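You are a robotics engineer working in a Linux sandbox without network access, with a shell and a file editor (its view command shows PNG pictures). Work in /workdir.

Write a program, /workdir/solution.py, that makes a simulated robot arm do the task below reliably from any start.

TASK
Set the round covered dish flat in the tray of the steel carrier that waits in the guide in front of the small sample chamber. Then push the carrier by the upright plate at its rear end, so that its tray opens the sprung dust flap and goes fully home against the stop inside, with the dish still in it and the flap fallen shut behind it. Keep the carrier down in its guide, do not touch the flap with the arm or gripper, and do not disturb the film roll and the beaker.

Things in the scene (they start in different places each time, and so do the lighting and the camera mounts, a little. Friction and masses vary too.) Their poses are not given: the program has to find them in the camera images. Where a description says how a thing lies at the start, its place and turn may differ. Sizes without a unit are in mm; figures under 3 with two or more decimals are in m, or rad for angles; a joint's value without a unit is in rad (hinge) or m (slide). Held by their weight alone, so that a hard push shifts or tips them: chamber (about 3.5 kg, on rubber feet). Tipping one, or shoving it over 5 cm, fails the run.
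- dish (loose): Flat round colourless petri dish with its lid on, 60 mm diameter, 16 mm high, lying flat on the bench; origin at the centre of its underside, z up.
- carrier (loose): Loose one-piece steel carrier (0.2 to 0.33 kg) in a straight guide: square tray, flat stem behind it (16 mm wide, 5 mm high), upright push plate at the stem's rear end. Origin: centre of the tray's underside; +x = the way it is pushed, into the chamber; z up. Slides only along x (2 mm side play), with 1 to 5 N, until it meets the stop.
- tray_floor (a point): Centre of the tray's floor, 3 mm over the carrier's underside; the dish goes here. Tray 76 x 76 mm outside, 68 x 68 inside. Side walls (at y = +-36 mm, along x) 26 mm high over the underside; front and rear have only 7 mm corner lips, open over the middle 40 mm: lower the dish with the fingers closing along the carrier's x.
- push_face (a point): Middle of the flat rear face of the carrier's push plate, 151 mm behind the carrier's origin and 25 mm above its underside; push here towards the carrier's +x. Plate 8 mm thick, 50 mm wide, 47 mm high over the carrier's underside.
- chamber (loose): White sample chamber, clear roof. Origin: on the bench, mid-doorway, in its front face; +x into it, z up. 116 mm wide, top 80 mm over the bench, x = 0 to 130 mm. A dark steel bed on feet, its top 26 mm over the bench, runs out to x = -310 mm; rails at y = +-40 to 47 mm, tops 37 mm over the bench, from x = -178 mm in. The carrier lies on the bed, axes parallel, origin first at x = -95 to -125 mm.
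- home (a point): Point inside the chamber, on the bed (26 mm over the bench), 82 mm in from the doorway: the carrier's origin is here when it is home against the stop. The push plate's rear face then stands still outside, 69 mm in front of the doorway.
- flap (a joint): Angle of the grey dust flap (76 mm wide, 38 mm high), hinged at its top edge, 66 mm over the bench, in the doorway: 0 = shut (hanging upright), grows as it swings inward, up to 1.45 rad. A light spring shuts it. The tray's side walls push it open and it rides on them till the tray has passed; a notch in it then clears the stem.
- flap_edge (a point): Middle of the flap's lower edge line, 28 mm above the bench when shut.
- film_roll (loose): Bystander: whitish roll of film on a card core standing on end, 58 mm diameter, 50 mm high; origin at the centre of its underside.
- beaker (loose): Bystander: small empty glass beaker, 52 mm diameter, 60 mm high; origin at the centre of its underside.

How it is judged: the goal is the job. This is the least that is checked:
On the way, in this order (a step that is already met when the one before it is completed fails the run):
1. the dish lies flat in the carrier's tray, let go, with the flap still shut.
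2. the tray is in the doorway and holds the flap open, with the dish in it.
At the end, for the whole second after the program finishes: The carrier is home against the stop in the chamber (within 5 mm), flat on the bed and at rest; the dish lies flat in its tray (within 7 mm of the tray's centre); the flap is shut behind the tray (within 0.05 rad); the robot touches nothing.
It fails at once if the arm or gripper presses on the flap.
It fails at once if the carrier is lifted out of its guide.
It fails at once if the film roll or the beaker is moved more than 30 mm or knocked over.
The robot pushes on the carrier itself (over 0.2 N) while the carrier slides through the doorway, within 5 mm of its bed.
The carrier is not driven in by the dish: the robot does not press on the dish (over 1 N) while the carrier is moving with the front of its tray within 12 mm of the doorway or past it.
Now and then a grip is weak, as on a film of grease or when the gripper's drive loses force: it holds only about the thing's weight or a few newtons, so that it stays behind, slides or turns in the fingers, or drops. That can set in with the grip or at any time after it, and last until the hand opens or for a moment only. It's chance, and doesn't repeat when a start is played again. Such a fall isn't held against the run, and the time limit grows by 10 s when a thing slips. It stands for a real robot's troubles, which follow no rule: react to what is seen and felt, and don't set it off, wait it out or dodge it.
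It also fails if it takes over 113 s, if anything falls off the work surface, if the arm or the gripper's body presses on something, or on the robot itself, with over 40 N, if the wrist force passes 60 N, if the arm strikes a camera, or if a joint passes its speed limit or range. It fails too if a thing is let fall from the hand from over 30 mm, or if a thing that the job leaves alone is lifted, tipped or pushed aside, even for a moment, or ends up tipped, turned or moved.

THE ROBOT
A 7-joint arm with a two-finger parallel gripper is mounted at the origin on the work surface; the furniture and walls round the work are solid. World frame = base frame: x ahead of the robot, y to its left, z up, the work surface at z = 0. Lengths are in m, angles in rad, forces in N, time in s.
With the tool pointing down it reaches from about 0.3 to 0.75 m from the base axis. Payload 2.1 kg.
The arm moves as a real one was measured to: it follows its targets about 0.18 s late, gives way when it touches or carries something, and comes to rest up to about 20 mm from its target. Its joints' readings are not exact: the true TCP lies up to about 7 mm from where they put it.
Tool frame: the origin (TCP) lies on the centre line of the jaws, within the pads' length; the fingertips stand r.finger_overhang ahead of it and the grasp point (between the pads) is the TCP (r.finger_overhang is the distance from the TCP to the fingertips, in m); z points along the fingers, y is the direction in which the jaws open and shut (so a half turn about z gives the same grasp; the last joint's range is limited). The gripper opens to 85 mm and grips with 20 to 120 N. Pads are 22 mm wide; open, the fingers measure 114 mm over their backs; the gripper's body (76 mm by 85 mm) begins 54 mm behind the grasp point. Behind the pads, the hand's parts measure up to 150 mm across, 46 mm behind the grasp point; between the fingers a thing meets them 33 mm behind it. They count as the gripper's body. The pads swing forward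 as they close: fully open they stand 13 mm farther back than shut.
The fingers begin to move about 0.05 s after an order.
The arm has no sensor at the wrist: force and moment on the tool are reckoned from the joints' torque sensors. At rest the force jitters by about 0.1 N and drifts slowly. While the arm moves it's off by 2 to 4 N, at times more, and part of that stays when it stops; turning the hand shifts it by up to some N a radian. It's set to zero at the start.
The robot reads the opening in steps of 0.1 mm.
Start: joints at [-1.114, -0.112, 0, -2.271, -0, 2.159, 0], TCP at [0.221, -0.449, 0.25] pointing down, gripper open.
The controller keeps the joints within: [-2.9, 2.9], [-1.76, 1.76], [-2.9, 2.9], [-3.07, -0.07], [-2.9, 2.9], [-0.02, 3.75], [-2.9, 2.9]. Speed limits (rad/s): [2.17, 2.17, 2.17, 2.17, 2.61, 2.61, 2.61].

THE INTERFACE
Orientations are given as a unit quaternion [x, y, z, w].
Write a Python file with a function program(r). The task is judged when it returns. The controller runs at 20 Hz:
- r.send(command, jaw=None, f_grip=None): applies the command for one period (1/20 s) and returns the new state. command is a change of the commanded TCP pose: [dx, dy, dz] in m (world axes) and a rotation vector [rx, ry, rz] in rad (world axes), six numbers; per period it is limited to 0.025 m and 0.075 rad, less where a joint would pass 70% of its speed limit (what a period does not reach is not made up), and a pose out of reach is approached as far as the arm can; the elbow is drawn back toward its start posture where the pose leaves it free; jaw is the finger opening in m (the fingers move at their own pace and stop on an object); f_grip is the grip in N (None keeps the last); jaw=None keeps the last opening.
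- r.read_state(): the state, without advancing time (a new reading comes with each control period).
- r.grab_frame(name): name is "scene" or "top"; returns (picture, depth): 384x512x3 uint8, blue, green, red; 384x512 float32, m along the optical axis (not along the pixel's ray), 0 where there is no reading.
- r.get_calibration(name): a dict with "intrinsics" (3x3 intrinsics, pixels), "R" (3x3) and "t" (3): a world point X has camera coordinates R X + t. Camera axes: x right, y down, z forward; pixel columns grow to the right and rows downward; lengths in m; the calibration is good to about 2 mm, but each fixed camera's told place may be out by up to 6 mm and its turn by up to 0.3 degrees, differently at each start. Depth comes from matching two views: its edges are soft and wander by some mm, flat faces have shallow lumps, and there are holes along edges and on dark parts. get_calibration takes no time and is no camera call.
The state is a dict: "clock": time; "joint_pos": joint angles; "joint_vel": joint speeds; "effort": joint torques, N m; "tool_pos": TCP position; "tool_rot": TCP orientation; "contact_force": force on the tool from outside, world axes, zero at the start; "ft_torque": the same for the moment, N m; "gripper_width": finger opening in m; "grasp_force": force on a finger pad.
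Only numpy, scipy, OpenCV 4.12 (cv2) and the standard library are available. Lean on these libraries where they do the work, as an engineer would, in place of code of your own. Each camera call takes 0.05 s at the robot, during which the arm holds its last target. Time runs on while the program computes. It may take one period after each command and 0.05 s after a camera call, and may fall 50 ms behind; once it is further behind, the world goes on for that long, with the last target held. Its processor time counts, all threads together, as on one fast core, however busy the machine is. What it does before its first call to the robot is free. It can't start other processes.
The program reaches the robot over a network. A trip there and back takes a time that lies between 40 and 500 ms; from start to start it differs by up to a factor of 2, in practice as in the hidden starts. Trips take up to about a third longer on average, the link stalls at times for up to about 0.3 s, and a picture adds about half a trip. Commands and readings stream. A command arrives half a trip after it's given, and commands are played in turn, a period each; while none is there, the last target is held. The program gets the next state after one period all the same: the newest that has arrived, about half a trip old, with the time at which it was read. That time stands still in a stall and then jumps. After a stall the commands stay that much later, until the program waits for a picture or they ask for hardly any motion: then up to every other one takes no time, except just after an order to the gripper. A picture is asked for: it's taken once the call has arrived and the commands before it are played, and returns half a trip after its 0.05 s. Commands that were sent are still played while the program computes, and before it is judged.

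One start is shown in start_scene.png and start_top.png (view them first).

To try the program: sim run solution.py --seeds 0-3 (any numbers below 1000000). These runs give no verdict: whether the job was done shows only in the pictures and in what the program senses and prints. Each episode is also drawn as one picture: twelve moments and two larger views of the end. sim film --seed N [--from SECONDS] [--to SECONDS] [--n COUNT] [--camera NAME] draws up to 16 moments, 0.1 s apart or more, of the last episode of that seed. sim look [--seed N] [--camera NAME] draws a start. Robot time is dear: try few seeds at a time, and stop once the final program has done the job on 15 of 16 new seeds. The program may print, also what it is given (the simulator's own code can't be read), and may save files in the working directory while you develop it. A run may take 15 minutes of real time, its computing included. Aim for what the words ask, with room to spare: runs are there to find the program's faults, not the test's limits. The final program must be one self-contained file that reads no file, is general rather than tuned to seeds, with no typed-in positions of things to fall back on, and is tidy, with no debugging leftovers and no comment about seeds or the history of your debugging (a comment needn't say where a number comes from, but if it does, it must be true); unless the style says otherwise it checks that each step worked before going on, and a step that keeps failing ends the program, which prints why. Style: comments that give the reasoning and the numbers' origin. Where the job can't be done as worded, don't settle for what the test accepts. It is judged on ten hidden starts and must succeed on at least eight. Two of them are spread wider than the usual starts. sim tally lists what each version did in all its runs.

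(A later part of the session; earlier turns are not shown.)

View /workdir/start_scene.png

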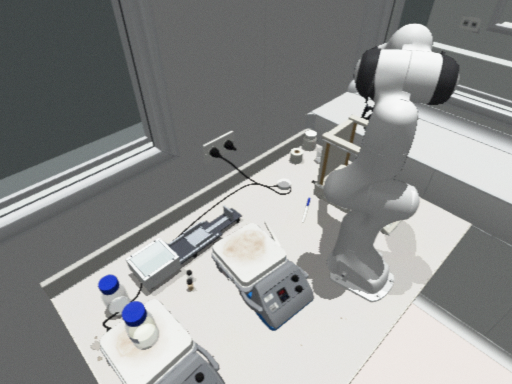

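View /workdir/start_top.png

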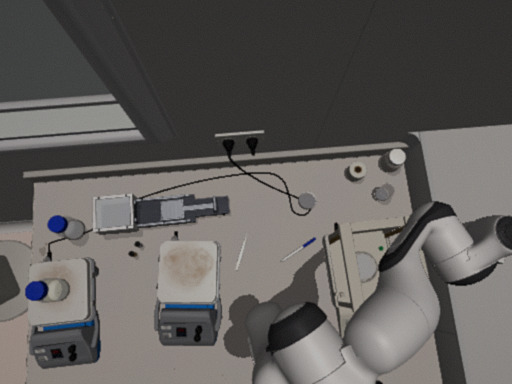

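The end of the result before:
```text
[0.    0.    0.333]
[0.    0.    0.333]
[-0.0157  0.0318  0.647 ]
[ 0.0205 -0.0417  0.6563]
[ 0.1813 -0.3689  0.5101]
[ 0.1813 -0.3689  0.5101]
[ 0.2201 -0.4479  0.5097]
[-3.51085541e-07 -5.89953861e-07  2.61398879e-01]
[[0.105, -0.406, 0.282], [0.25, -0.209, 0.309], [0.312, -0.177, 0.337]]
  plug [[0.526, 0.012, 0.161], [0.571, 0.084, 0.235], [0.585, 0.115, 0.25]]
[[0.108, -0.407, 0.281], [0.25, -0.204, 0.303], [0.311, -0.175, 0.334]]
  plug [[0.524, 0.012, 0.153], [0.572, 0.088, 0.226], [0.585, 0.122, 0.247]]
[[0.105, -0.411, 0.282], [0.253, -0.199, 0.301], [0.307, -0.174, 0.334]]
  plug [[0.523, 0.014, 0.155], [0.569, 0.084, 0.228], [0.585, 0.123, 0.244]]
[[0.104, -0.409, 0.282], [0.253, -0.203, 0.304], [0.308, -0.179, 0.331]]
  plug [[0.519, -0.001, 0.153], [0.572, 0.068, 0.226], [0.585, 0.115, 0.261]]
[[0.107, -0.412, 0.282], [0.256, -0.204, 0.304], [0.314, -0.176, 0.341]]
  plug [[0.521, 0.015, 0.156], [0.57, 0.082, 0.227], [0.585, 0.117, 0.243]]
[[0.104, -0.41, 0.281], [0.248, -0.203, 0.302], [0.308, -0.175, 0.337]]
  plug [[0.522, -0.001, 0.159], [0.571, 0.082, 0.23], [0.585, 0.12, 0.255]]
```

```bash
cd /workdir; cat > per.py <<'E'
import cv2
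import numpy as np
from scipy import ndimage, optimize
from scipy.spatial.transform import Rotation

class Camera:
    def __init__(self, cal):
        self.K, self.R = np.array(cal["intrinsics"]), np.array(cal["R"])
        self.centre = -self.R.T @ np.array(cal["t"])
        v, u = np.mgrid[:384, :512]
        self.pixel_rays = np.dstack([u, v, np.ones_like(u)]) @ np.linalg.inv(self.K).T
    def rays(self): return self.pixel_rays @ self.R
    def points(self, depth): return self.centre + self.rays() * depth[..., None]
    def project(self, p):
        q = (p - self.centre) @ (self.K @ self.R).T
        return q[..., :2] / q[..., 2:]
    def level(self, depth):
        p = self.points(depth)[::2, ::2].reshape(-1, 3)
        p = p[abs(p[:, 2]) < 0.025]
        a = np.c_[p[:, :2], np.ones(len(p))]
        keep = np.ones(len(p), bool)
        for tol in (0.010, 0.006, 0.004, 0.004):
            w = np.linalg.lstsq(a[keep], p[keep, 2], rcond=None)[0]
            keep = abs(a @ w - p[:, 2]) < tol
        tilt = Rotation.from_rotvec([-w[1], w[0], 0]).as_matrix()
        self.R = self.R @ tilt.T
        self.centre[2] = -np.mean((p[keep] - self.centre) @ tilt[2])

def fuse(frames):
    d=np.array([f[1] for f in frames]);n=(d>0).sum(0)
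    return np.mean([f[0] for f in frames],0).astype('f4'), np.where(n>0,d.sum(0)/np.maximum(n,1),np.nan)
E
cat > t1.py <<'E'
from per import *
import pickle
for k in range(6):
    o=pickle.load(open(f'data/c{k}.pkl','rb'))
    for n in ('top','scene'):
        c=Camera(o[n+'_cal']);im,d=fuse(o[n]);c.level(d);P=c.points(d)
        z=np.nan_to_num(P[...,2]);s=''
        for lo,hi in((.008,.025),(.065,.095)):
          m=((z>lo)&(z<hi)&(P[...,0]>.34)&(P[...,0]<.57)&(P[...,1]<.6)).astype('u1')
          dt=cv2.distanceTransform(m*((P[...,1]<-.05) if lo<.01 else (P[...,1]>.2)),cv2.DIST_L2,5);i=np.unravel_index(dt.argmax(),dt.shape)
          sel=(np.linalg.norm(P[...,:2]-P[i][:2],axis=2)<(.04 if lo<.01 else .1))&(m>0)
          s+=str(P[sel].mean(0).round(4))+' %.4f '%np.median(z[sel])
        print(k,n,s)
E
python3 t1.py
```

```text
0 top [ 0.4172 -0.1592  0.0136] 0.0140 [0.4791 0.4227 0.0782] 0.0789 
0 scene [ 0.414  -0.1512  0.0134] 0.0134 [0.4739 0.4342 0.0774] 0.0784 
1 top [ 0.4947 -0.2521  0.0145] 0.0149 [0.4398 0.4867 0.0777] 0.0782 
1 scene [ 0.4896 -0.2471  0.0139] 0.0142 [0.4284 0.4978 0.078 ] 0.0789 
2 top [ 0.4246 -0.2783  0.0145] 0.0150 [0.4282 0.4153 0.0785] 0.0792 
2 scene [ 0.4267 -0.2768  0.0133] 0.0137 [0.4268 0.419  0.0779] 0.0787 
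3 top [ 0.4084 -0.289   0.0143] 0.0148 [0.4837 0.4927 0.0783] 0.0789 
3 scene [ 0.4005 -0.2934  0.0146] 0.0149 [0.4718 0.4958 0.0773] 0.0782 
4 top [ 0.3999 -0.2137  0.0135] 0.0138 [0.4706 0.4405 0.0779] 0.0785 
4 scene [ 0.4052 -0.2032  0.0152] 0.0159 [0.4692 0.4531 0.0774] 0.0783 
5 top [ 0.4968 -0.1842  0.0141] 0.0146 [0.4561 0.4104 0.0785] 0.0791 
5 scene [ 0.499  -0.1769  0.0125] 0.0127 [0.4512 0.4208 0.0775] 0.0785
```

```bash
cd /workdir; cat >> per.py <<'E'

def sample(image, uv):
    return ndimage.map_coordinates(image, [uv[..., 1], uv[..., 0]], order=1, mode="nearest")

def place(pose, pts):
    c, s = np.cos(pose[2]), np.sin(pose[2])
    return np.asarray(pts) @ np.array([[c, s, 0], [-s, c, 0], [0, 0, 1]]) + [pose[0], pose[1], 0]

def patch(x0, x1, y0, y1, z, step=0.006):
    xs = np.linspace(x0, x1, int(abs(x1 - x0) / step) + 1)
    ys = np.linspace(y0, y1, int(abs(y1 - y0) / step) + 1)
    return np.array([(x, y, z) for x in xs for y in ys])

class View:
    def __init__(self, cam, frames):
        self.cam = cam
        im, self.depth = fuse(frames)
        self.grey = im.mean(2)
        self.points = cam.points(self.depth)
        self.height = np.nan_to_num(self.points[..., 2], nan=0.3)
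    def heights(self, p): return sample(self.height, self.cam.project(p))
    def shades(self, p): return sample(self.grey, self.cam.project(p))

def minimise(cost, start, steps):
    start, steps = np.array(start, float), np.array(steps)
    n=len(start)
    fit = optimize.minimize(lambda d: cost(start + d * steps), np.zeros(n), method="Nelder-Mead",
        options=dict(initial_simplex=np.vstack([np.zeros(n), np.eye(n)]), xatol=0.02, fatol=1e9))
    return start + fit.x * steps, fit.fun

RELIEF = np.vstack([patch(.004,.126,-.054,.054,.080),patch(-.17,-.02,-.046,.046,.031),patch(-.306,-.2,-.026,.026,.027),
   patch(-.32,-.21,.046,.06,0),patch(-.32,-.21,-.06,-.046,0),patch(-.17,-.02,-.075,-.062,0),patch(-.335,-.325,-.03,.03,0)])

def misfit(view, pose):
    p = place(pose, RELIEF)
    return np.mean(np.minimum(abs(view.heights(p) - p[:, 2]), 0.025))

def find_chamber(view):
    roof = (abs(view.height - 0.080) < 0.010).astype(np.uint8)
    inside = ndimage.distance_transform_edt(roof)
    peaks = (inside == ndimage.maximum_filter(inside, 31)) & (inside > 10)
    c=[(*(m[:2] - 0.065 * np.array([np.cos(a), np.sin(a)])), a) for m in view.points[peaks][:20] for a in np.arange(0, 2*np.pi, 0.07)]
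    return minimise(lambda p: misfit(view, p), min(c, key=lambda p: misfit(view, p)), [.005,.005,.03])

def edge(x0,x1,y0,y1,z,n):
    p=patch(x0,x1,y0,y1,z,0.002); n=np.array([*n,0])*0.0025
    return np.stack([p+n,p-n])
CARRIER_EDGES=np.concatenate([edge(-.125,-.048,.008,.008,.031,(0,-1)),edge(-.125,-.048,-.008,-.008,.031,(0,1)),
  edge(.038,.038,-.018,.018,.029,(-1,0)),edge(-.038,-.038,.012,.022,.029,(1,0)),edge(-.038,-.038,-.022,-.012,.029,(1,0))],1)
GUIDE_EDGES=np.concatenate([edge(-.17,-.02,.040,.040,.037,(0,1)),edge(-.17,-.02,-.047,-.047,.037,(0,1)),
  edge(.01,.12,.058,.058,.08,(0,-1)),edge(.01,.12,-.058,-.058,.08,(0,1)),edge(0,0,-.05,.05,.08,(1,0))],1)
def contrast(view,pose,e):
    a,b=view.shades(place(pose,e)); return np.sum(a-b)
def slid(pose,s): return np.array([*place(pose,[s,0,0])[:2],pose[2]])
def find_carrier(view,ch):
    c=[(*place(ch,[s,y,0])[:2],ch[2]) for s in np.arange(-.145,-.06,.003) for y in np.arange(-.015,.016,.003)]
    p=max(c,key=lambda p:contrast(view,p,CARRIER_EDGES))
    xy,f=minimise(lambda q:-contrast(view,(*q,ch[2]),CARRIER_EDGES),p[:2],[.002,.002])
    p3,f3=minimise(lambda q:-contrast(view,q,CARRIER_EDGES),p,[.002,.002,.01])
    return np.array([*xy,ch[2]]),-f/CARRIER_EDGES.shape[1],p3

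def find_dish(view):
    low=(abs(view.height-.015)<.007).astype('f4')
    inside=ndimage.distance_transform_edt(low)
    c=view.points[np.unravel_index(inside.argmax(),inside.shape)]
    near=np.linalg.norm(view.points[...,:2]-c[:2],axis=2)<.045
    P=view.points[near]
    def res(p): return P[:,2]-p[2]-p[3]*0.5*(1-np.tanh((np.linalg.norm(P[:,:2]-p[:2],axis=1)-p[4])/.004))
    return optimize.least_squares(res,[*c[:2],0,.016,.03],loss='soft_l1',f_scale=.002).x
E
cat > t1.py <<'E'
from per import *
import pickle,time
np.set_printoptions(precision=4,suppress=True,linewidth=200)
for k in range(6):
    o=pickle.load(open(f'data/c{k}.pkl','rb'));ch=None
    for n in ('top','scene'):
        c=Camera(o[n+'_cal']);im,d=fuse(o[n]);c.level(d);v=View(c,o[n]);t=time.time()
        ch,f=find_chamber(v) if ch is None else minimise(lambda p: misfit(v, p), ch, [.005,.005,.03])
        ca,g,p3=find_carrier(v,ch)
        e=ca[:2]-ch[:2];u=np.array([np.cos(ch[2]),np.sin(ch[2])])
        print(k,n,ch,round(f,4),ca,round(g),p3,np.array([e@u,np.cross(u,e)]),find_dish(v),round(time.time()-t,2))
E
python3 t1.py 2>&1 | grep -v -i -e deprec -e cross
```

```text
0 top [0.4836 0.3596 1.6181] 0.0036 [0.4864 0.2399 1.6181] 61 [0.4871 0.2398 1.6109] [-0.1197  0.0028] [ 0.4183 -0.1599 -0.0003  0.015   0.0297] 0.09
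0 scene [0.4796 0.3666 1.6161] 0.0058 [0.4842 0.2437 1.6161] 48 [0.4853 0.2439 1.602 ] [-0.123  0.001] [ 0.4161 -0.1565  0.001   0.0135  0.0307] 0.04
1 top [0.4385 0.4228 1.5397] 0.0031 [0.4342 0.3187 1.5397] 64 [0.4341 0.3186 1.5413] [-0.1043  0.0011] [ 0.4962 -0.254  -0.001   0.0166  0.0318] 0.13
1 scene [0.43   0.4303 1.5731] 0.0064 [0.4247 0.3228 1.5731] 54 [0.4283 0.3226 1.5303] [-0.1074  0.0056] [ 0.4936 -0.2523 -0.0001  0.0153  0.0323] 0.04
2 top [0.4355 0.3514 1.6589] 0.003 [0.4452 0.2376 1.6589] 45 [0.4454 0.2377 1.6556] [-0.1142  0.0003] [ 0.426  -0.2795  0.0001  0.0156  0.0305] 0.07
2 scene [0.4358 0.3509 1.6784] 0.0057 [0.4456 0.2346 1.6784] 47 [0.4478 0.235  1.6529] [-0.1167  0.0027] [ 0.431  -0.283  -0.      0.0145  0.0316] 0.04
3 top [0.4828 0.4293 1.5312] 0.0029 [0.4772 0.3312 1.5312] 59 [0.4788 0.3312 1.5125] [-0.0982  0.0017] [ 0.4097 -0.2909  0.0002  0.0153  0.0295] 0.05
3 scene [0.4719 0.4293 1.5291] 0.0053 [0.4665 0.3266 1.5291] 48 [0.4673 0.3266 1.5194] [-0.1029  0.0011] [ 0.4039 -0.3001  0.0025  0.0126  0.0348] 0.04
4 top [0.472  0.3779 1.5658] 0.0033 [0.4703 0.2561 1.5658] 80 [0.4705 0.2561 1.5639] [-0.1218  0.0011] [ 0.4009 -0.2149 -0.0001  0.0147  0.0305] 0.06
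4 scene [0.4707 0.3868 1.5836] 0.0057 [0.4708 0.2615 1.5836] 72 [0.4731 0.2616 1.5576] [-0.1252  0.0014] [ 0.4083 -0.2089  0.0016  0.0153  0.0305] 0.04
5 top [0.4554 0.3463 1.5335] 0.0031 [0.4508 0.2427 1.5335] 74 [0.4526 0.2426 1.5116] [-0.1037  0.0007] [ 0.4989 -0.1855 -0.0003  0.0155  0.0303] 0.08
5 scene [0.4524 0.352  1.5594] 0.0055 [0.4483 0.2455 1.5594] 52 [0.4506 0.2457 1.5327] [-0.1066  0.0029] [ 0.5025 -0.1839 -0.0009  0.0139  0.0325] 0.04
```

```bash
cd /workdir; cp per.py ex1.py; cat >> ex1.py <<'E'
import pickle
DOWN=Rotation.from_quat([1,0,0,0])
def program(r):
    L=[];S={};cams={}
    for n in ('top','scene'):
        f=[r.grab_frame(n) for _ in range(2)];S['init'+n]=f;S['cal'+n]=r.get_calibration(n)
        c=Camera(r.get_calibration(n));c.level(fuse(f)[1]);cams[n]=View(c,f)
    ch,_=find_chamber(cams['top']);ca=find_carrier(cams['top'],ch)[0];d=find_dish(cams['top'])
    d=(d+find_dish(cams['scene']))/2;print(ch,ca,d)
    st=r.read_state();A=dict(p=np.array(st['tool_pos']),R=Rotation.from_quat(st['tool_rot']),s=st,b=np.zeros(3),tag='')
    def send(p,R=None,**k):
        R=A['R'] if R is None else R
        s=r.send([*(p-A['p']),*(R*A['R'].inv()).as_rotvec()],**k);A.update(p=np.array(p),R=R,s=s)
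        L.append((A['tag'],A['p'],R.as_quat(),s));return s
    def wait(n,**k):
        for _ in range(n):send(A['p'],**k)
    def move(p,R=None,v=.25,tag=''):
        A['tag']=tag
        p=np.array(p)+A['b'];p0=A['p'];R0=A['R'];w=np.zeros(3) if R is None else (R*R0.inv()).as_rotvec()
        n=int(max(np.linalg.norm(p-p0)/v*1.57,np.linalg.norm(w)*1.57/1.,.3)*20)
        for i in range(1,n+1):
            u=.5-.5*np.cos(np.pi*i/n);send(p0+(p-p0)*u,Rotation.from_rotvec(w*u)*R0)
    def settle(p,k=3):
        A['tag']='settle'
        for _ in range(k):
            wait(16);e=np.array(p)-A['s']['tool_pos'];print('err',(e*1e3).round(1),np.degrees((A['R']*Rotation.from_quat(A['s']['tool_rot']).inv()).as_rotvec()).round(2),A['s']['contact_force'].round(1));A['b']+=e;send(A['p']+e)
        wait(12);print(' fin',((np.array(p)-A['s']['tool_pos'])*1e3).round(1),A['b'])
    def snap(t):
        S[t]=(A['s'],{n:[r.grab_frame(n)] for n in ('top','scene')})
    def touch(n):
        A['tag']='touch';f0=A['s']['contact_force'][2]
        for i in range(n):
            s=send(A['p']-[0,0,.0005])
            if s['contact_force'][2]-f0>7:break
        wait(12);print('touch',A['s']['tool_pos'],A['s']['contact_force'])
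    move([.221,-.449,.40]);move([.46,-.25,.40],DOWN)
    move([d[0],d[1],.06]);settle([d[0],d[1],.06]);snap('dish')
    move([d[0],d[1],.025],v=.05);wait(10);touch(80)
    z0=A['s']['tool_pos'][2];p=[d[0],d[1],z0+.013];move(p,v=.05);settle(p,2)
    A['tag']='close';wait(25,jaw=0,f_grip=40);print(A['s'])
    move([d[0],d[1],.11]);move([.43,0,.11])
    R=Rotation.from_rotvec([0,0,ca[2]-np.pi/2])*DOWN
    p=[ca[0],ca[1],.11];move(p,R);settle(p,1);snap('high')
    p=[ca[0],ca[1],z0+.013+.06];move(p,R);settle(p,2);snap('low')
    p=place(ca,[.05,0,p[2]+.01]);move(p,R);settle(p,1);snap('fwd')
    p=[ca[0],ca[1],z0+.013+.06];move(p,R);settle(p,2)
    touch(120);snap('down');wait(20,jaw=.075);move([ca[0],ca[1],.12]);move([.43,-.1,.15]);wait(10);snap('after')
    pickle.dump((L,S,ch,ca,d),open('ex1.pkl','wb'))
E
sim run ex1.py --seeds 4
```

```text
seed 4: ran (49.37 s, 0.14 s of it while the program computed)
  peaks (forces smoothed over 0.04 s; joint_speed as a share of its limit): {'wrist_N': 12.68, 'joint_speed': 0.27}
  printed:
    [0.45549708 0.34792905 1.5320428 ] [0.45061833 0.24265282 1.5320428 ] [ 0.50064741 -0.18479079 -0.00069981  0.01420443  0.03161527]
    err [ 5.  -2.8  1.3] [-1.21 -0.33 -0.7 ] [4.2 1.8 1.3]
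    err [ 3.   0.4 -0.1] [-0.57 -0.21 -0.73] [4.  1.7 1.7]
    err [ 0.4  1.5 -1.7] [-0.1  -0.09 -0.92] [ 3.2  0.3 -0.5]
     fin [ 0.1  1.9 -1.8] [ 0.00843302 -0.00085526 -0.00052323]
    touch [ 0.50013471 -0.18387506  0.00773775] [-2.79810154  2.32881512 12.36808248]
    err [-5.8  1.4  7.2] [ 0.1   0.21 -0.26] [ 3.2  0.4 -0.2]
    err [-7.7  2.7 -0.1] [ 0.25  0.5  -0.22] [ 3.7 -0.3 -0. ]
     fin [-3.1  1.1  1. ] [-0.00506405  0.00323125  0.00653496]
    {'clock': 22.2167, 'joint_pos': array([-0.37230617,  0.40162499,  0.01727629, -2.28338607, -0.01812503,
            2.68422423, -0.34331104]), 'joint_vel': array([-2.58007269e-04,  1.55593605e-03, -3.80357626e-04,  1.12552244e-03,
           -6.17406252e-04, -4.28619643e-04, -3.72029320e-05]), 'effort': array([-1.03415757e+00, -3.67292387e+01, -1.97980101e+00,  1.43090730e+01,
            1.12302063e+00,  1.43030365e+00,  1.08811176e-02]), 'tool_pos': array([ 0.49778493, -0.1837904 ,  0.02187698]), 'tool_rot': array([ 9.99998490e-01,  1.58702716e-03, -5.31867099e-04,  4.68427575e-04]), 'contact_force': array([4.73966644, 1.22495528, 0.51442823]), 'ft_torque': array([ 0.08024626, -0.67594662,  0.09561361]), 'grasp_force': 42.75829553604126, 'gripper_width': 0.058055999999999996}
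    err [10.6 -0.3 -4.6] [-0.89  0.34 -0.67] [ 4.3  0.  -1. ]
     fin [ 5.   1.  -3.6] [0.00558209 0.00290162 0.00195236]
    err [3.5 2.5 1.4] [-0.13 -0.9   0.  ] [ 3.1 -1.1 -1.4]
    err [-2.4 -0.3 -2.6] [-0.09 -0.13 -0.16] [ 2.8  1.1 -0.6]
     fin [-2.1  0.1 -1.7] [0.00669001 0.00505577 0.00077582]
    err [-1.4 -1.9 -0.2] [-0.28  0.74 -1.25] [3.1 0.2 0.2]
     fin [-3.   1.3  1.2] [0.00532859 0.00320099 0.00053568]
    err [-9.5  0.1  6.2] [ 1.11 -0.31  0.66] [ 3.   1.1 -0.2]
    err [-0.5 -0.5 -0.2] [ 0.98 -0.16  0.24] [ 4.3  0.1 -1.9]
     fin [ 0.5  0.  -0.4] [-0.0046102   0.00281025  0.00655965]
    touch [0.44758912 0.24191025 0.07076287] [ 3.46906607 -1.48540995  6.62454574]
seed 4 drawn, picture: /workdir/pics/film_7_4.png
1 run
```

```bash
cd /workdir; cat > pl.py <<'E'
import numpy as np,cv2
def plot(t,panels,fn='p.png',W=1900,H=220):
    ims=[]
    for name,Y in panels:
        Y=np.array(Y,float).reshape(len(t),-1);im=np.full((H,W,3),255,'u1');lo,hi=Y.min(),Y.max()+1e-9
        X=((t-t[0])/(t[-1]-t[0])*(W-60)+55)
        for s in range(int(t[0])+1,int(t[-1])+1):
            x=int(np.interp(s,t,X));cv2.line(im,(x,0),(x,H),(230,230,230))
            if s%2==0:cv2.putText(im,str(s),(x,H-3),0,.35,(0,0,0))
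        f=lambda y:(hi-y)/(hi-lo)*(H-20)+10
        for y in list(np.linspace(lo,hi,5))+[0]:
            cv2.line(im,(50,int(f(y))),(W,int(f(y))),(225,225,225) if y else (120,120,120));cv2.putText(im,'%.1f'%y,(0,int(f(y))+4),0,.4,(0,0,0))
        for j,c in zip(range(Y.shape[1]),[(0,0,255),(0,160,0),(255,0,0),(0,0,0)]):
            cv2.polylines(im,[np.c_[X,f(Y[:,j])].astype('i4')],False,c,1,cv2.LINE_AA)
        cv2.putText(im,name,(60,14),0,.5,(0,0,0));ims.append(im)
    cv2.imwrite(fn,np.vstack(ims))
E
cat > t2.py <<'E'
from per import *;from pl import *
import pickle
L,S,ch,ca,d=pickle.load(open('ex1.pkl','rb'))
t=np.array([l[3]['clock'] for l in L]);g=lambda k:np.array([l[3][k] for l in L]);c=np.array([l[1] for l in L])
plot(t,[('pos',g('tool_pos')*1e3),('cmd-pos',np.clip(c-g('tool_pos'),-.02,.02)*1e3),('F',g('contact_force')),('T',g('ft_torque')),('w',np.c_[g('gripper_width')*1e3,g('grasp_force')]),('z',np.clip(np.c_[c[:,2],g('tool_pos')[:,2]],0,.11)*1e3)])
rows=[]
for n in ('top','scene'):
  cam=Camera(S['cal'+n]);cam.level(fuse(S['init'+n])[1]);r1=[];r2=[]
  for k in ('dish','high','low','fwd','down','after'):
    s,f=S[k];u,v=cam.project(s['tool_pos'] if k!='after' else np.array([*ca[:2],.04])).astype(int);V=View(cam,f[n])
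    r1.append(cv2.resize(f[n][0][0][v-40:v+40,u-40:u+40],None,fx=4,fy=4,interpolation=cv2.INTER_CUBIC))
    r2.append(cv2.resize(cv2.applyColorMap(np.clip(V.height[v-40:v+40,u-40:u+40]/.15*255,0,255).astype('u1'),cv2.COLORMAP_TURBO),None,fx=4,fy=4,interpolation=0))
  rows+=[np.hstack(r1),np.hstack(r2)]
cv2.imwrite('a.png',np.vstack(rows))
E
python3 t2.py
```

View /workdir/p.png

View /workdir/a.png

View /workdir/pics/film_7_4.png

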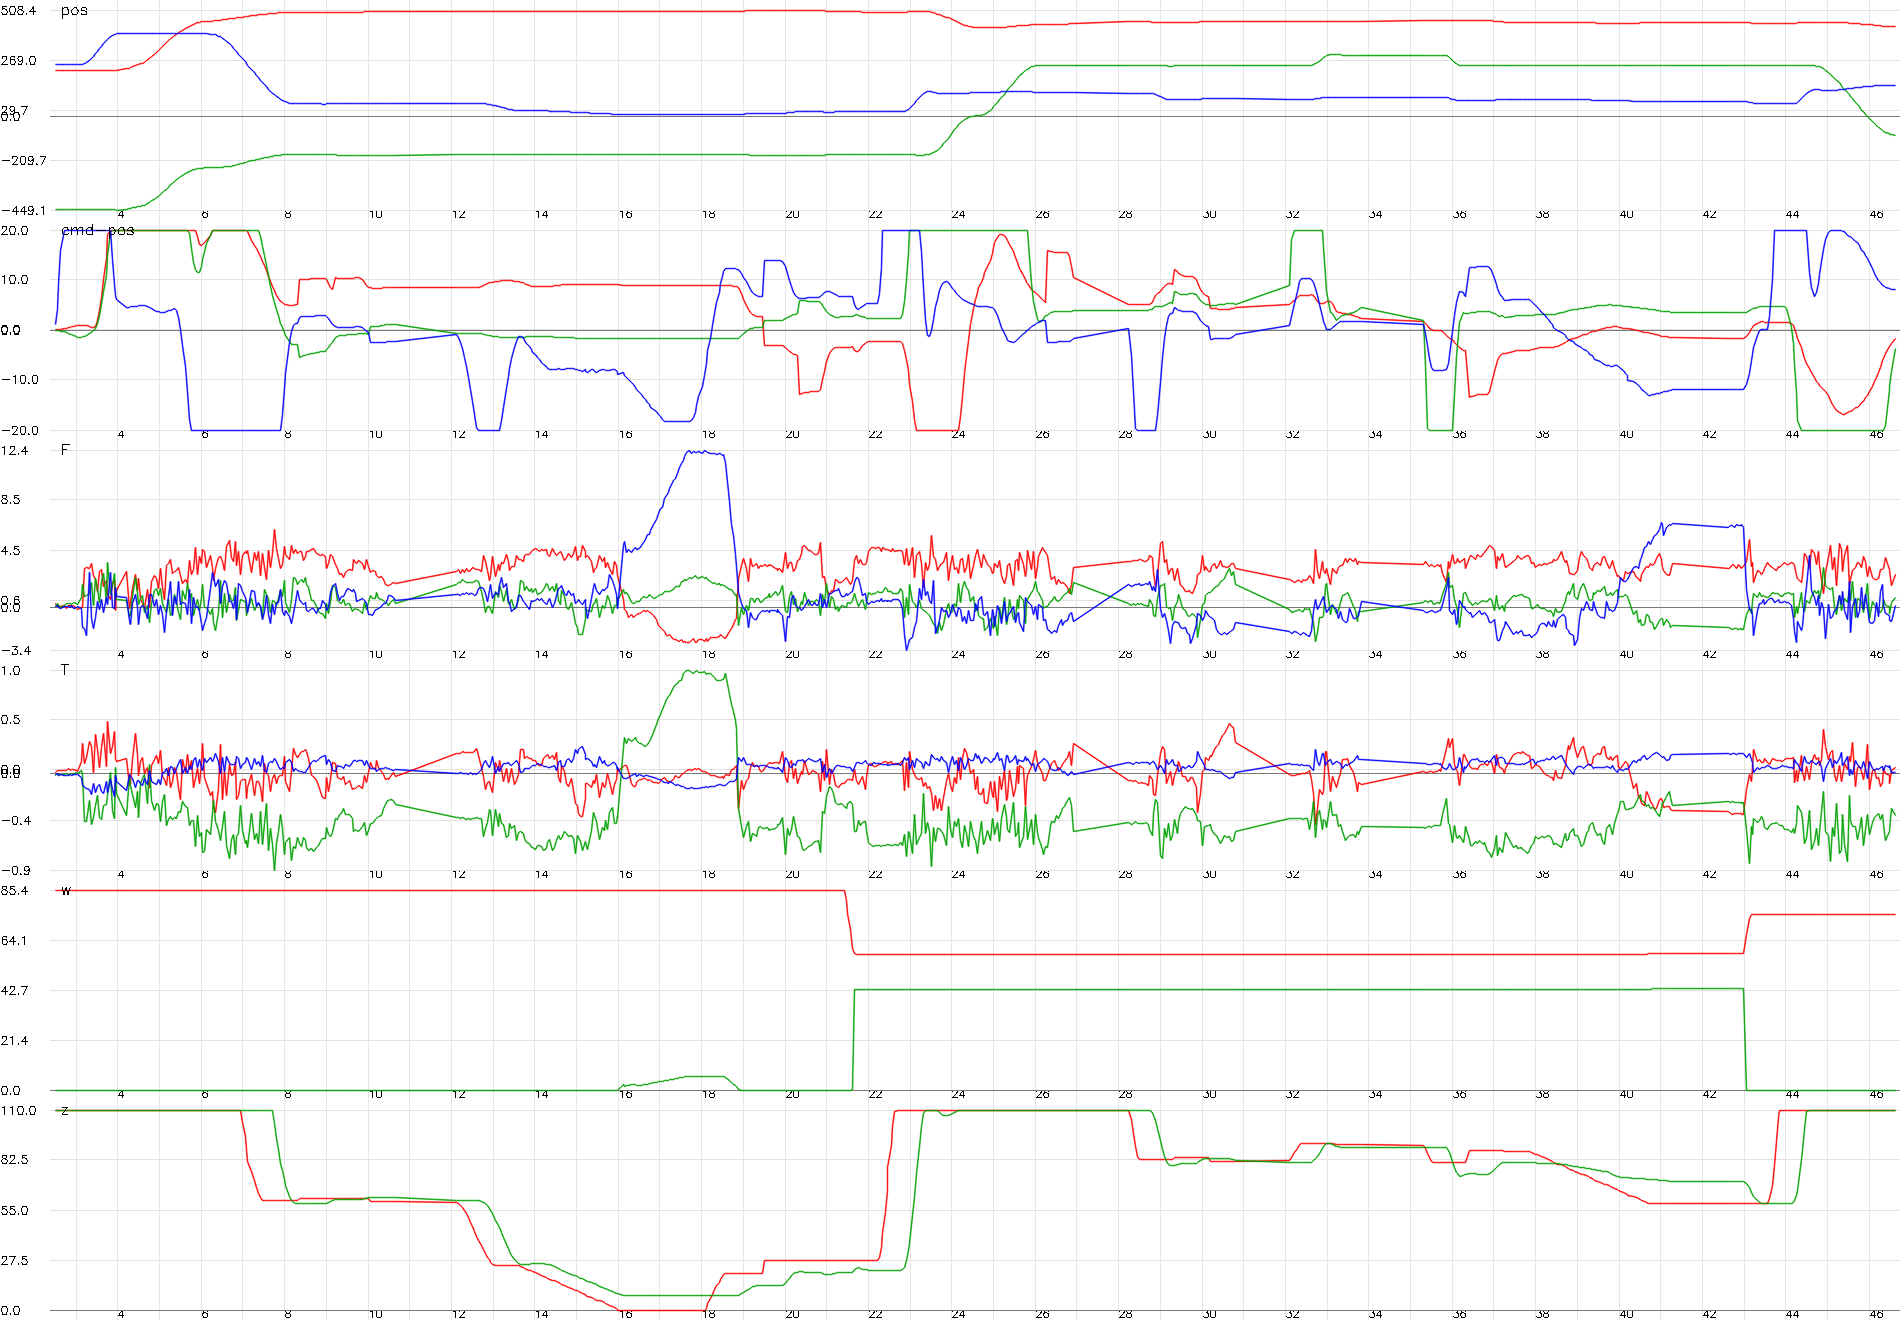

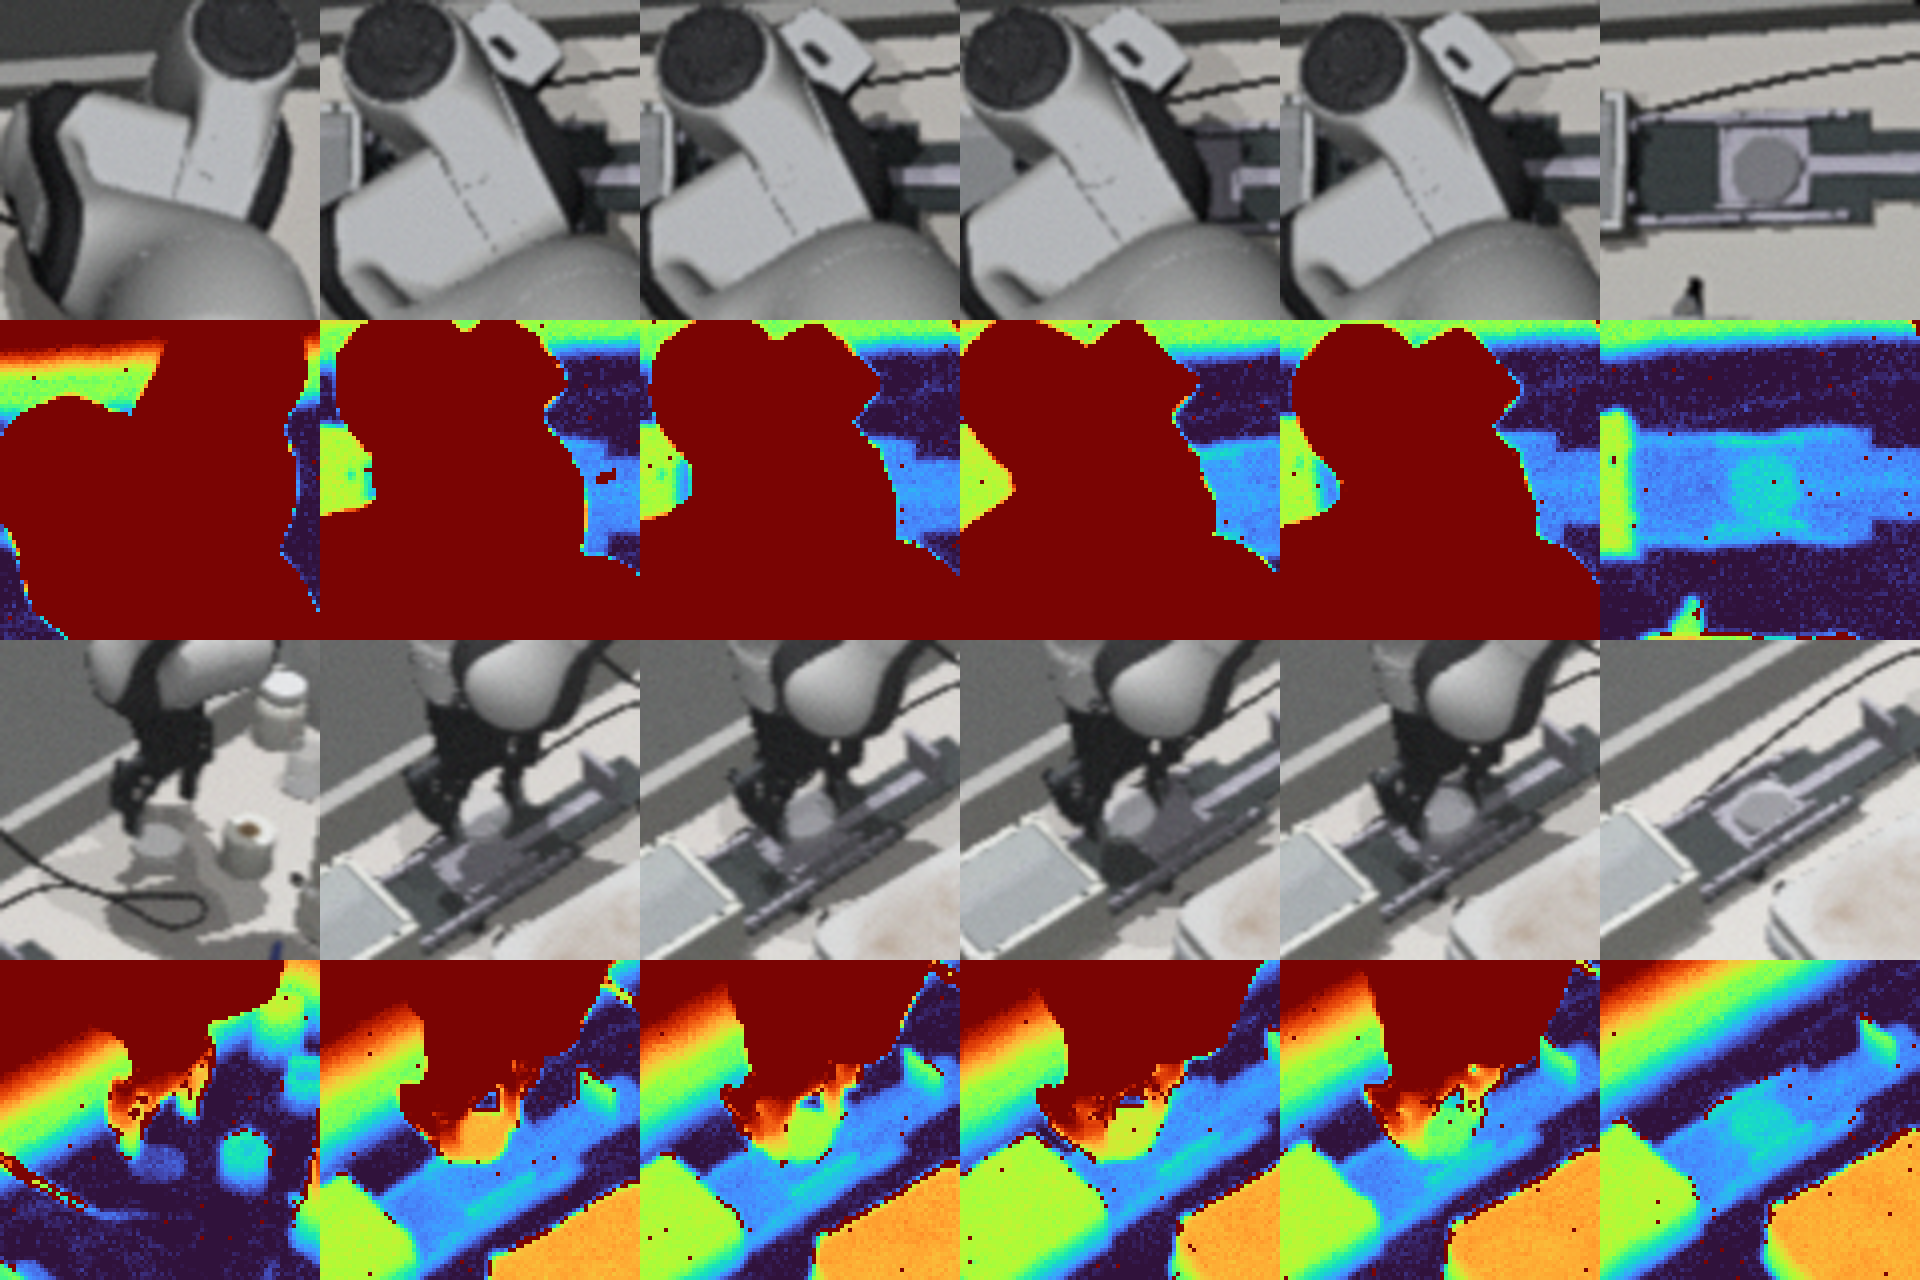

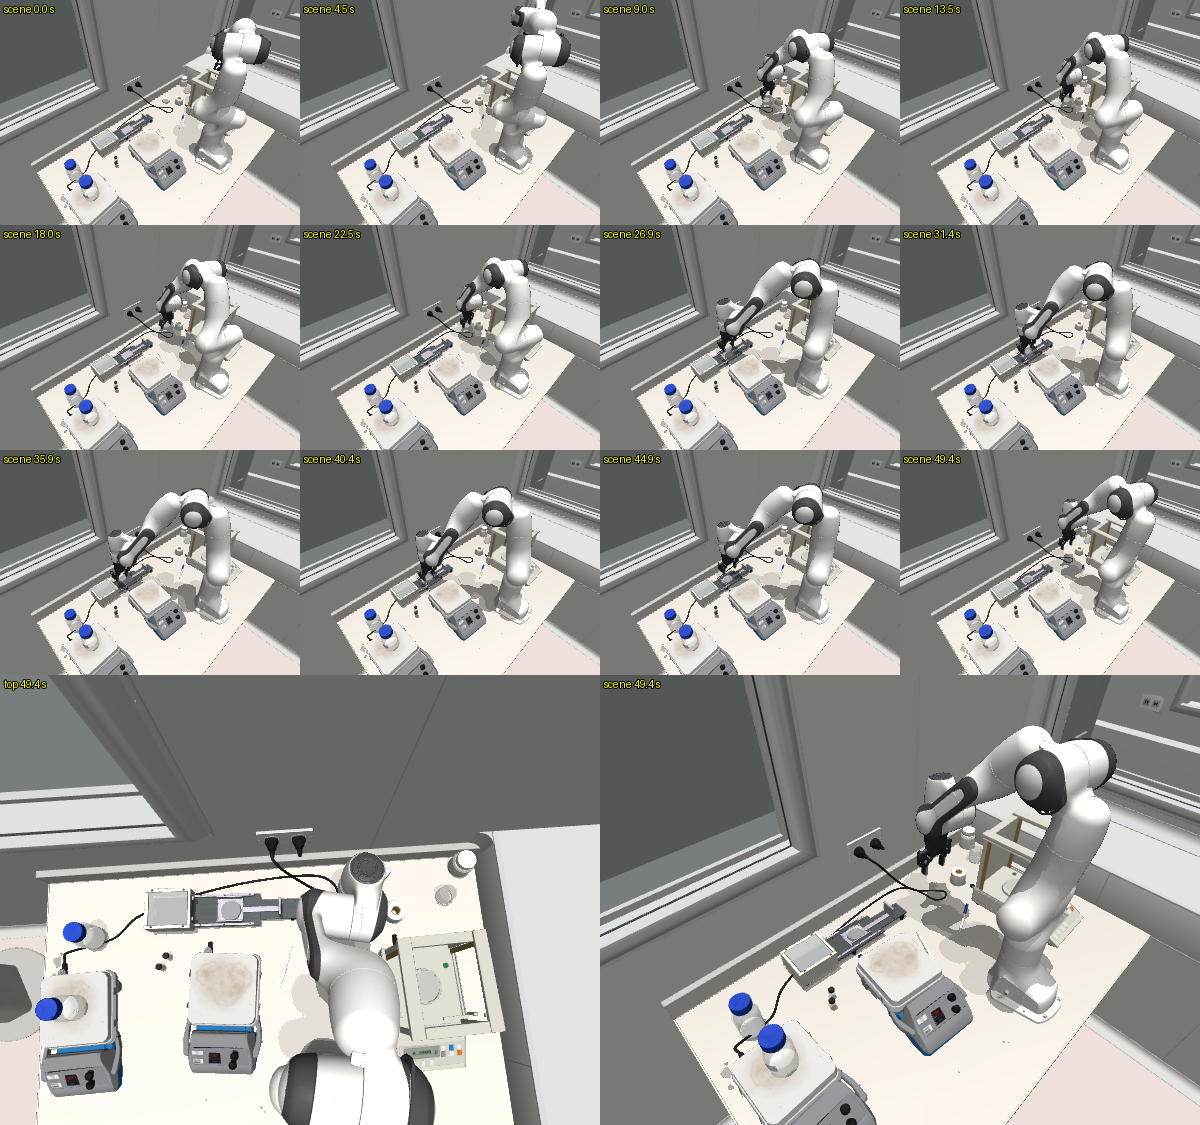

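```bash
cd /workdir; cat > t3.py <<'E'
from per import *
import pickle
np.set_printoptions(precision=1,suppress=True,linewidth=200)
L,S,ch,ca,d=pickle.load(open('ex1.pkl','rb'))
cam=Camera(S['caltop']);cam.level(fuse(S['inittop'])[1]);r1=[];r2=[];r3=[]
for k in ('dish','high','low','fwd','down','after'):
    s,f=S[k];V=View(cam,f['top']);R=Rotation.from_quat(s['tool_rot']).as_matrix()
    Q=(V.points-s['tool_pos'])@R
    m=(np.hypot(Q[...,0],Q[...,1])<.02)&(Q[...,2]<-.3);h=np.median(Q[m][:,2]);print(k,m.sum(),h*1e3,Q[m][:,2].std()*1e3)
    x,y=np.mgrid[.08:-.08:-.0005,-.08:.08:.0005];P=np.dstack([x,y,0*x+h])@R.T+s['tool_pos']
    uv=cam.project(P).astype('f4');im=cv2.remap(f['top'][0][0],uv,None,cv2.INTER_CUBIC);im=cv2.convertScaleAbs(im,alpha=1.5);cv2.drawMarker(im,(160,160),(0,0,255));r1.append(im)
    z=cv2.remap(np.nan_to_num(Q[...,2]).astype('f4'),uv,None,0)
    r2.append(cv2.applyColorMap(np.clip(220-(z-h)*6000,0,255).astype('u1'),cv2.COLORMAP_TURBO))
cv2.imwrite('a.png',np.vstack([np.hstack(r1),np.hstack(r2)]))
# arm outline in the tool frame, from both cameras
ims=[]
pts=[]
for n in('top','scene'):
  cam=Camera(S['cal'+n]);cam.level(fuse(S['init'+n])[1])
  for k in ('high','low','fwd','down'):
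    s,f=S[k];V=View(cam,f[n]);R=Rotation.from_quat(s['tool_rot']).as_matrix()
    P=V.points[(V.height>.11)&(V.points[...,0]<.56)&(V.points[...,0]>0.1)&(abs(V.height-View(cam,S['init'+n]).height)>.02)];pts.append((P-s['tool_pos'])@R)
Q=np.vstack(pts)
for a,b,c in((0,2,1),(1,2,0),(0,1,2)):
    im=np.zeros((700,640,3),'u1')
    q=Q[(Q[:,2]>-.22)] if c==2 else Q
    col=cv2.applyColorMap(np.clip((q[:,c]+(.2 if c==2 else .12))*1000,0,255).astype('u1'),cv2.COLORMAP_TURBO)[:,0]
    for g in np.arange(-.4,.3,.05):
        cv2.line(im,(int(400+g*1500),0),(int(400+g*1500),700),(255,255,255) if abs(g)<.01 else (70,70,70));y=int((650 if b==2 else 350)+g*1500);cv2.line(im,(0,y),(640,y),(255,255,255) if abs(g)<.01 else (70,70,70))
    for p,cc in zip(q,col):cv2.circle(im,(int(400+p[a]*1500),int((650 if b==2 else 350)+p[b]*1500)),1,cc.tolist())
    ims.append(im)
cv2.imwrite('b.png',np.hstack(ims))
E
python3 t3.py
```

View /workdir/a.png

View /workdir/b.png

```text
dish 173 -334.7605685716729 2.454051546319436
high 207 -333.6000113977242 2.228868457900953
low 194 -336.0347111455846 2.4180829953218494
fwd 197 -337.06189475752035 2.5137263854463905
down 191 -336.3848780548615 2.22412731848198
after 224 -336.2294955110839 2.3676460003147435
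```

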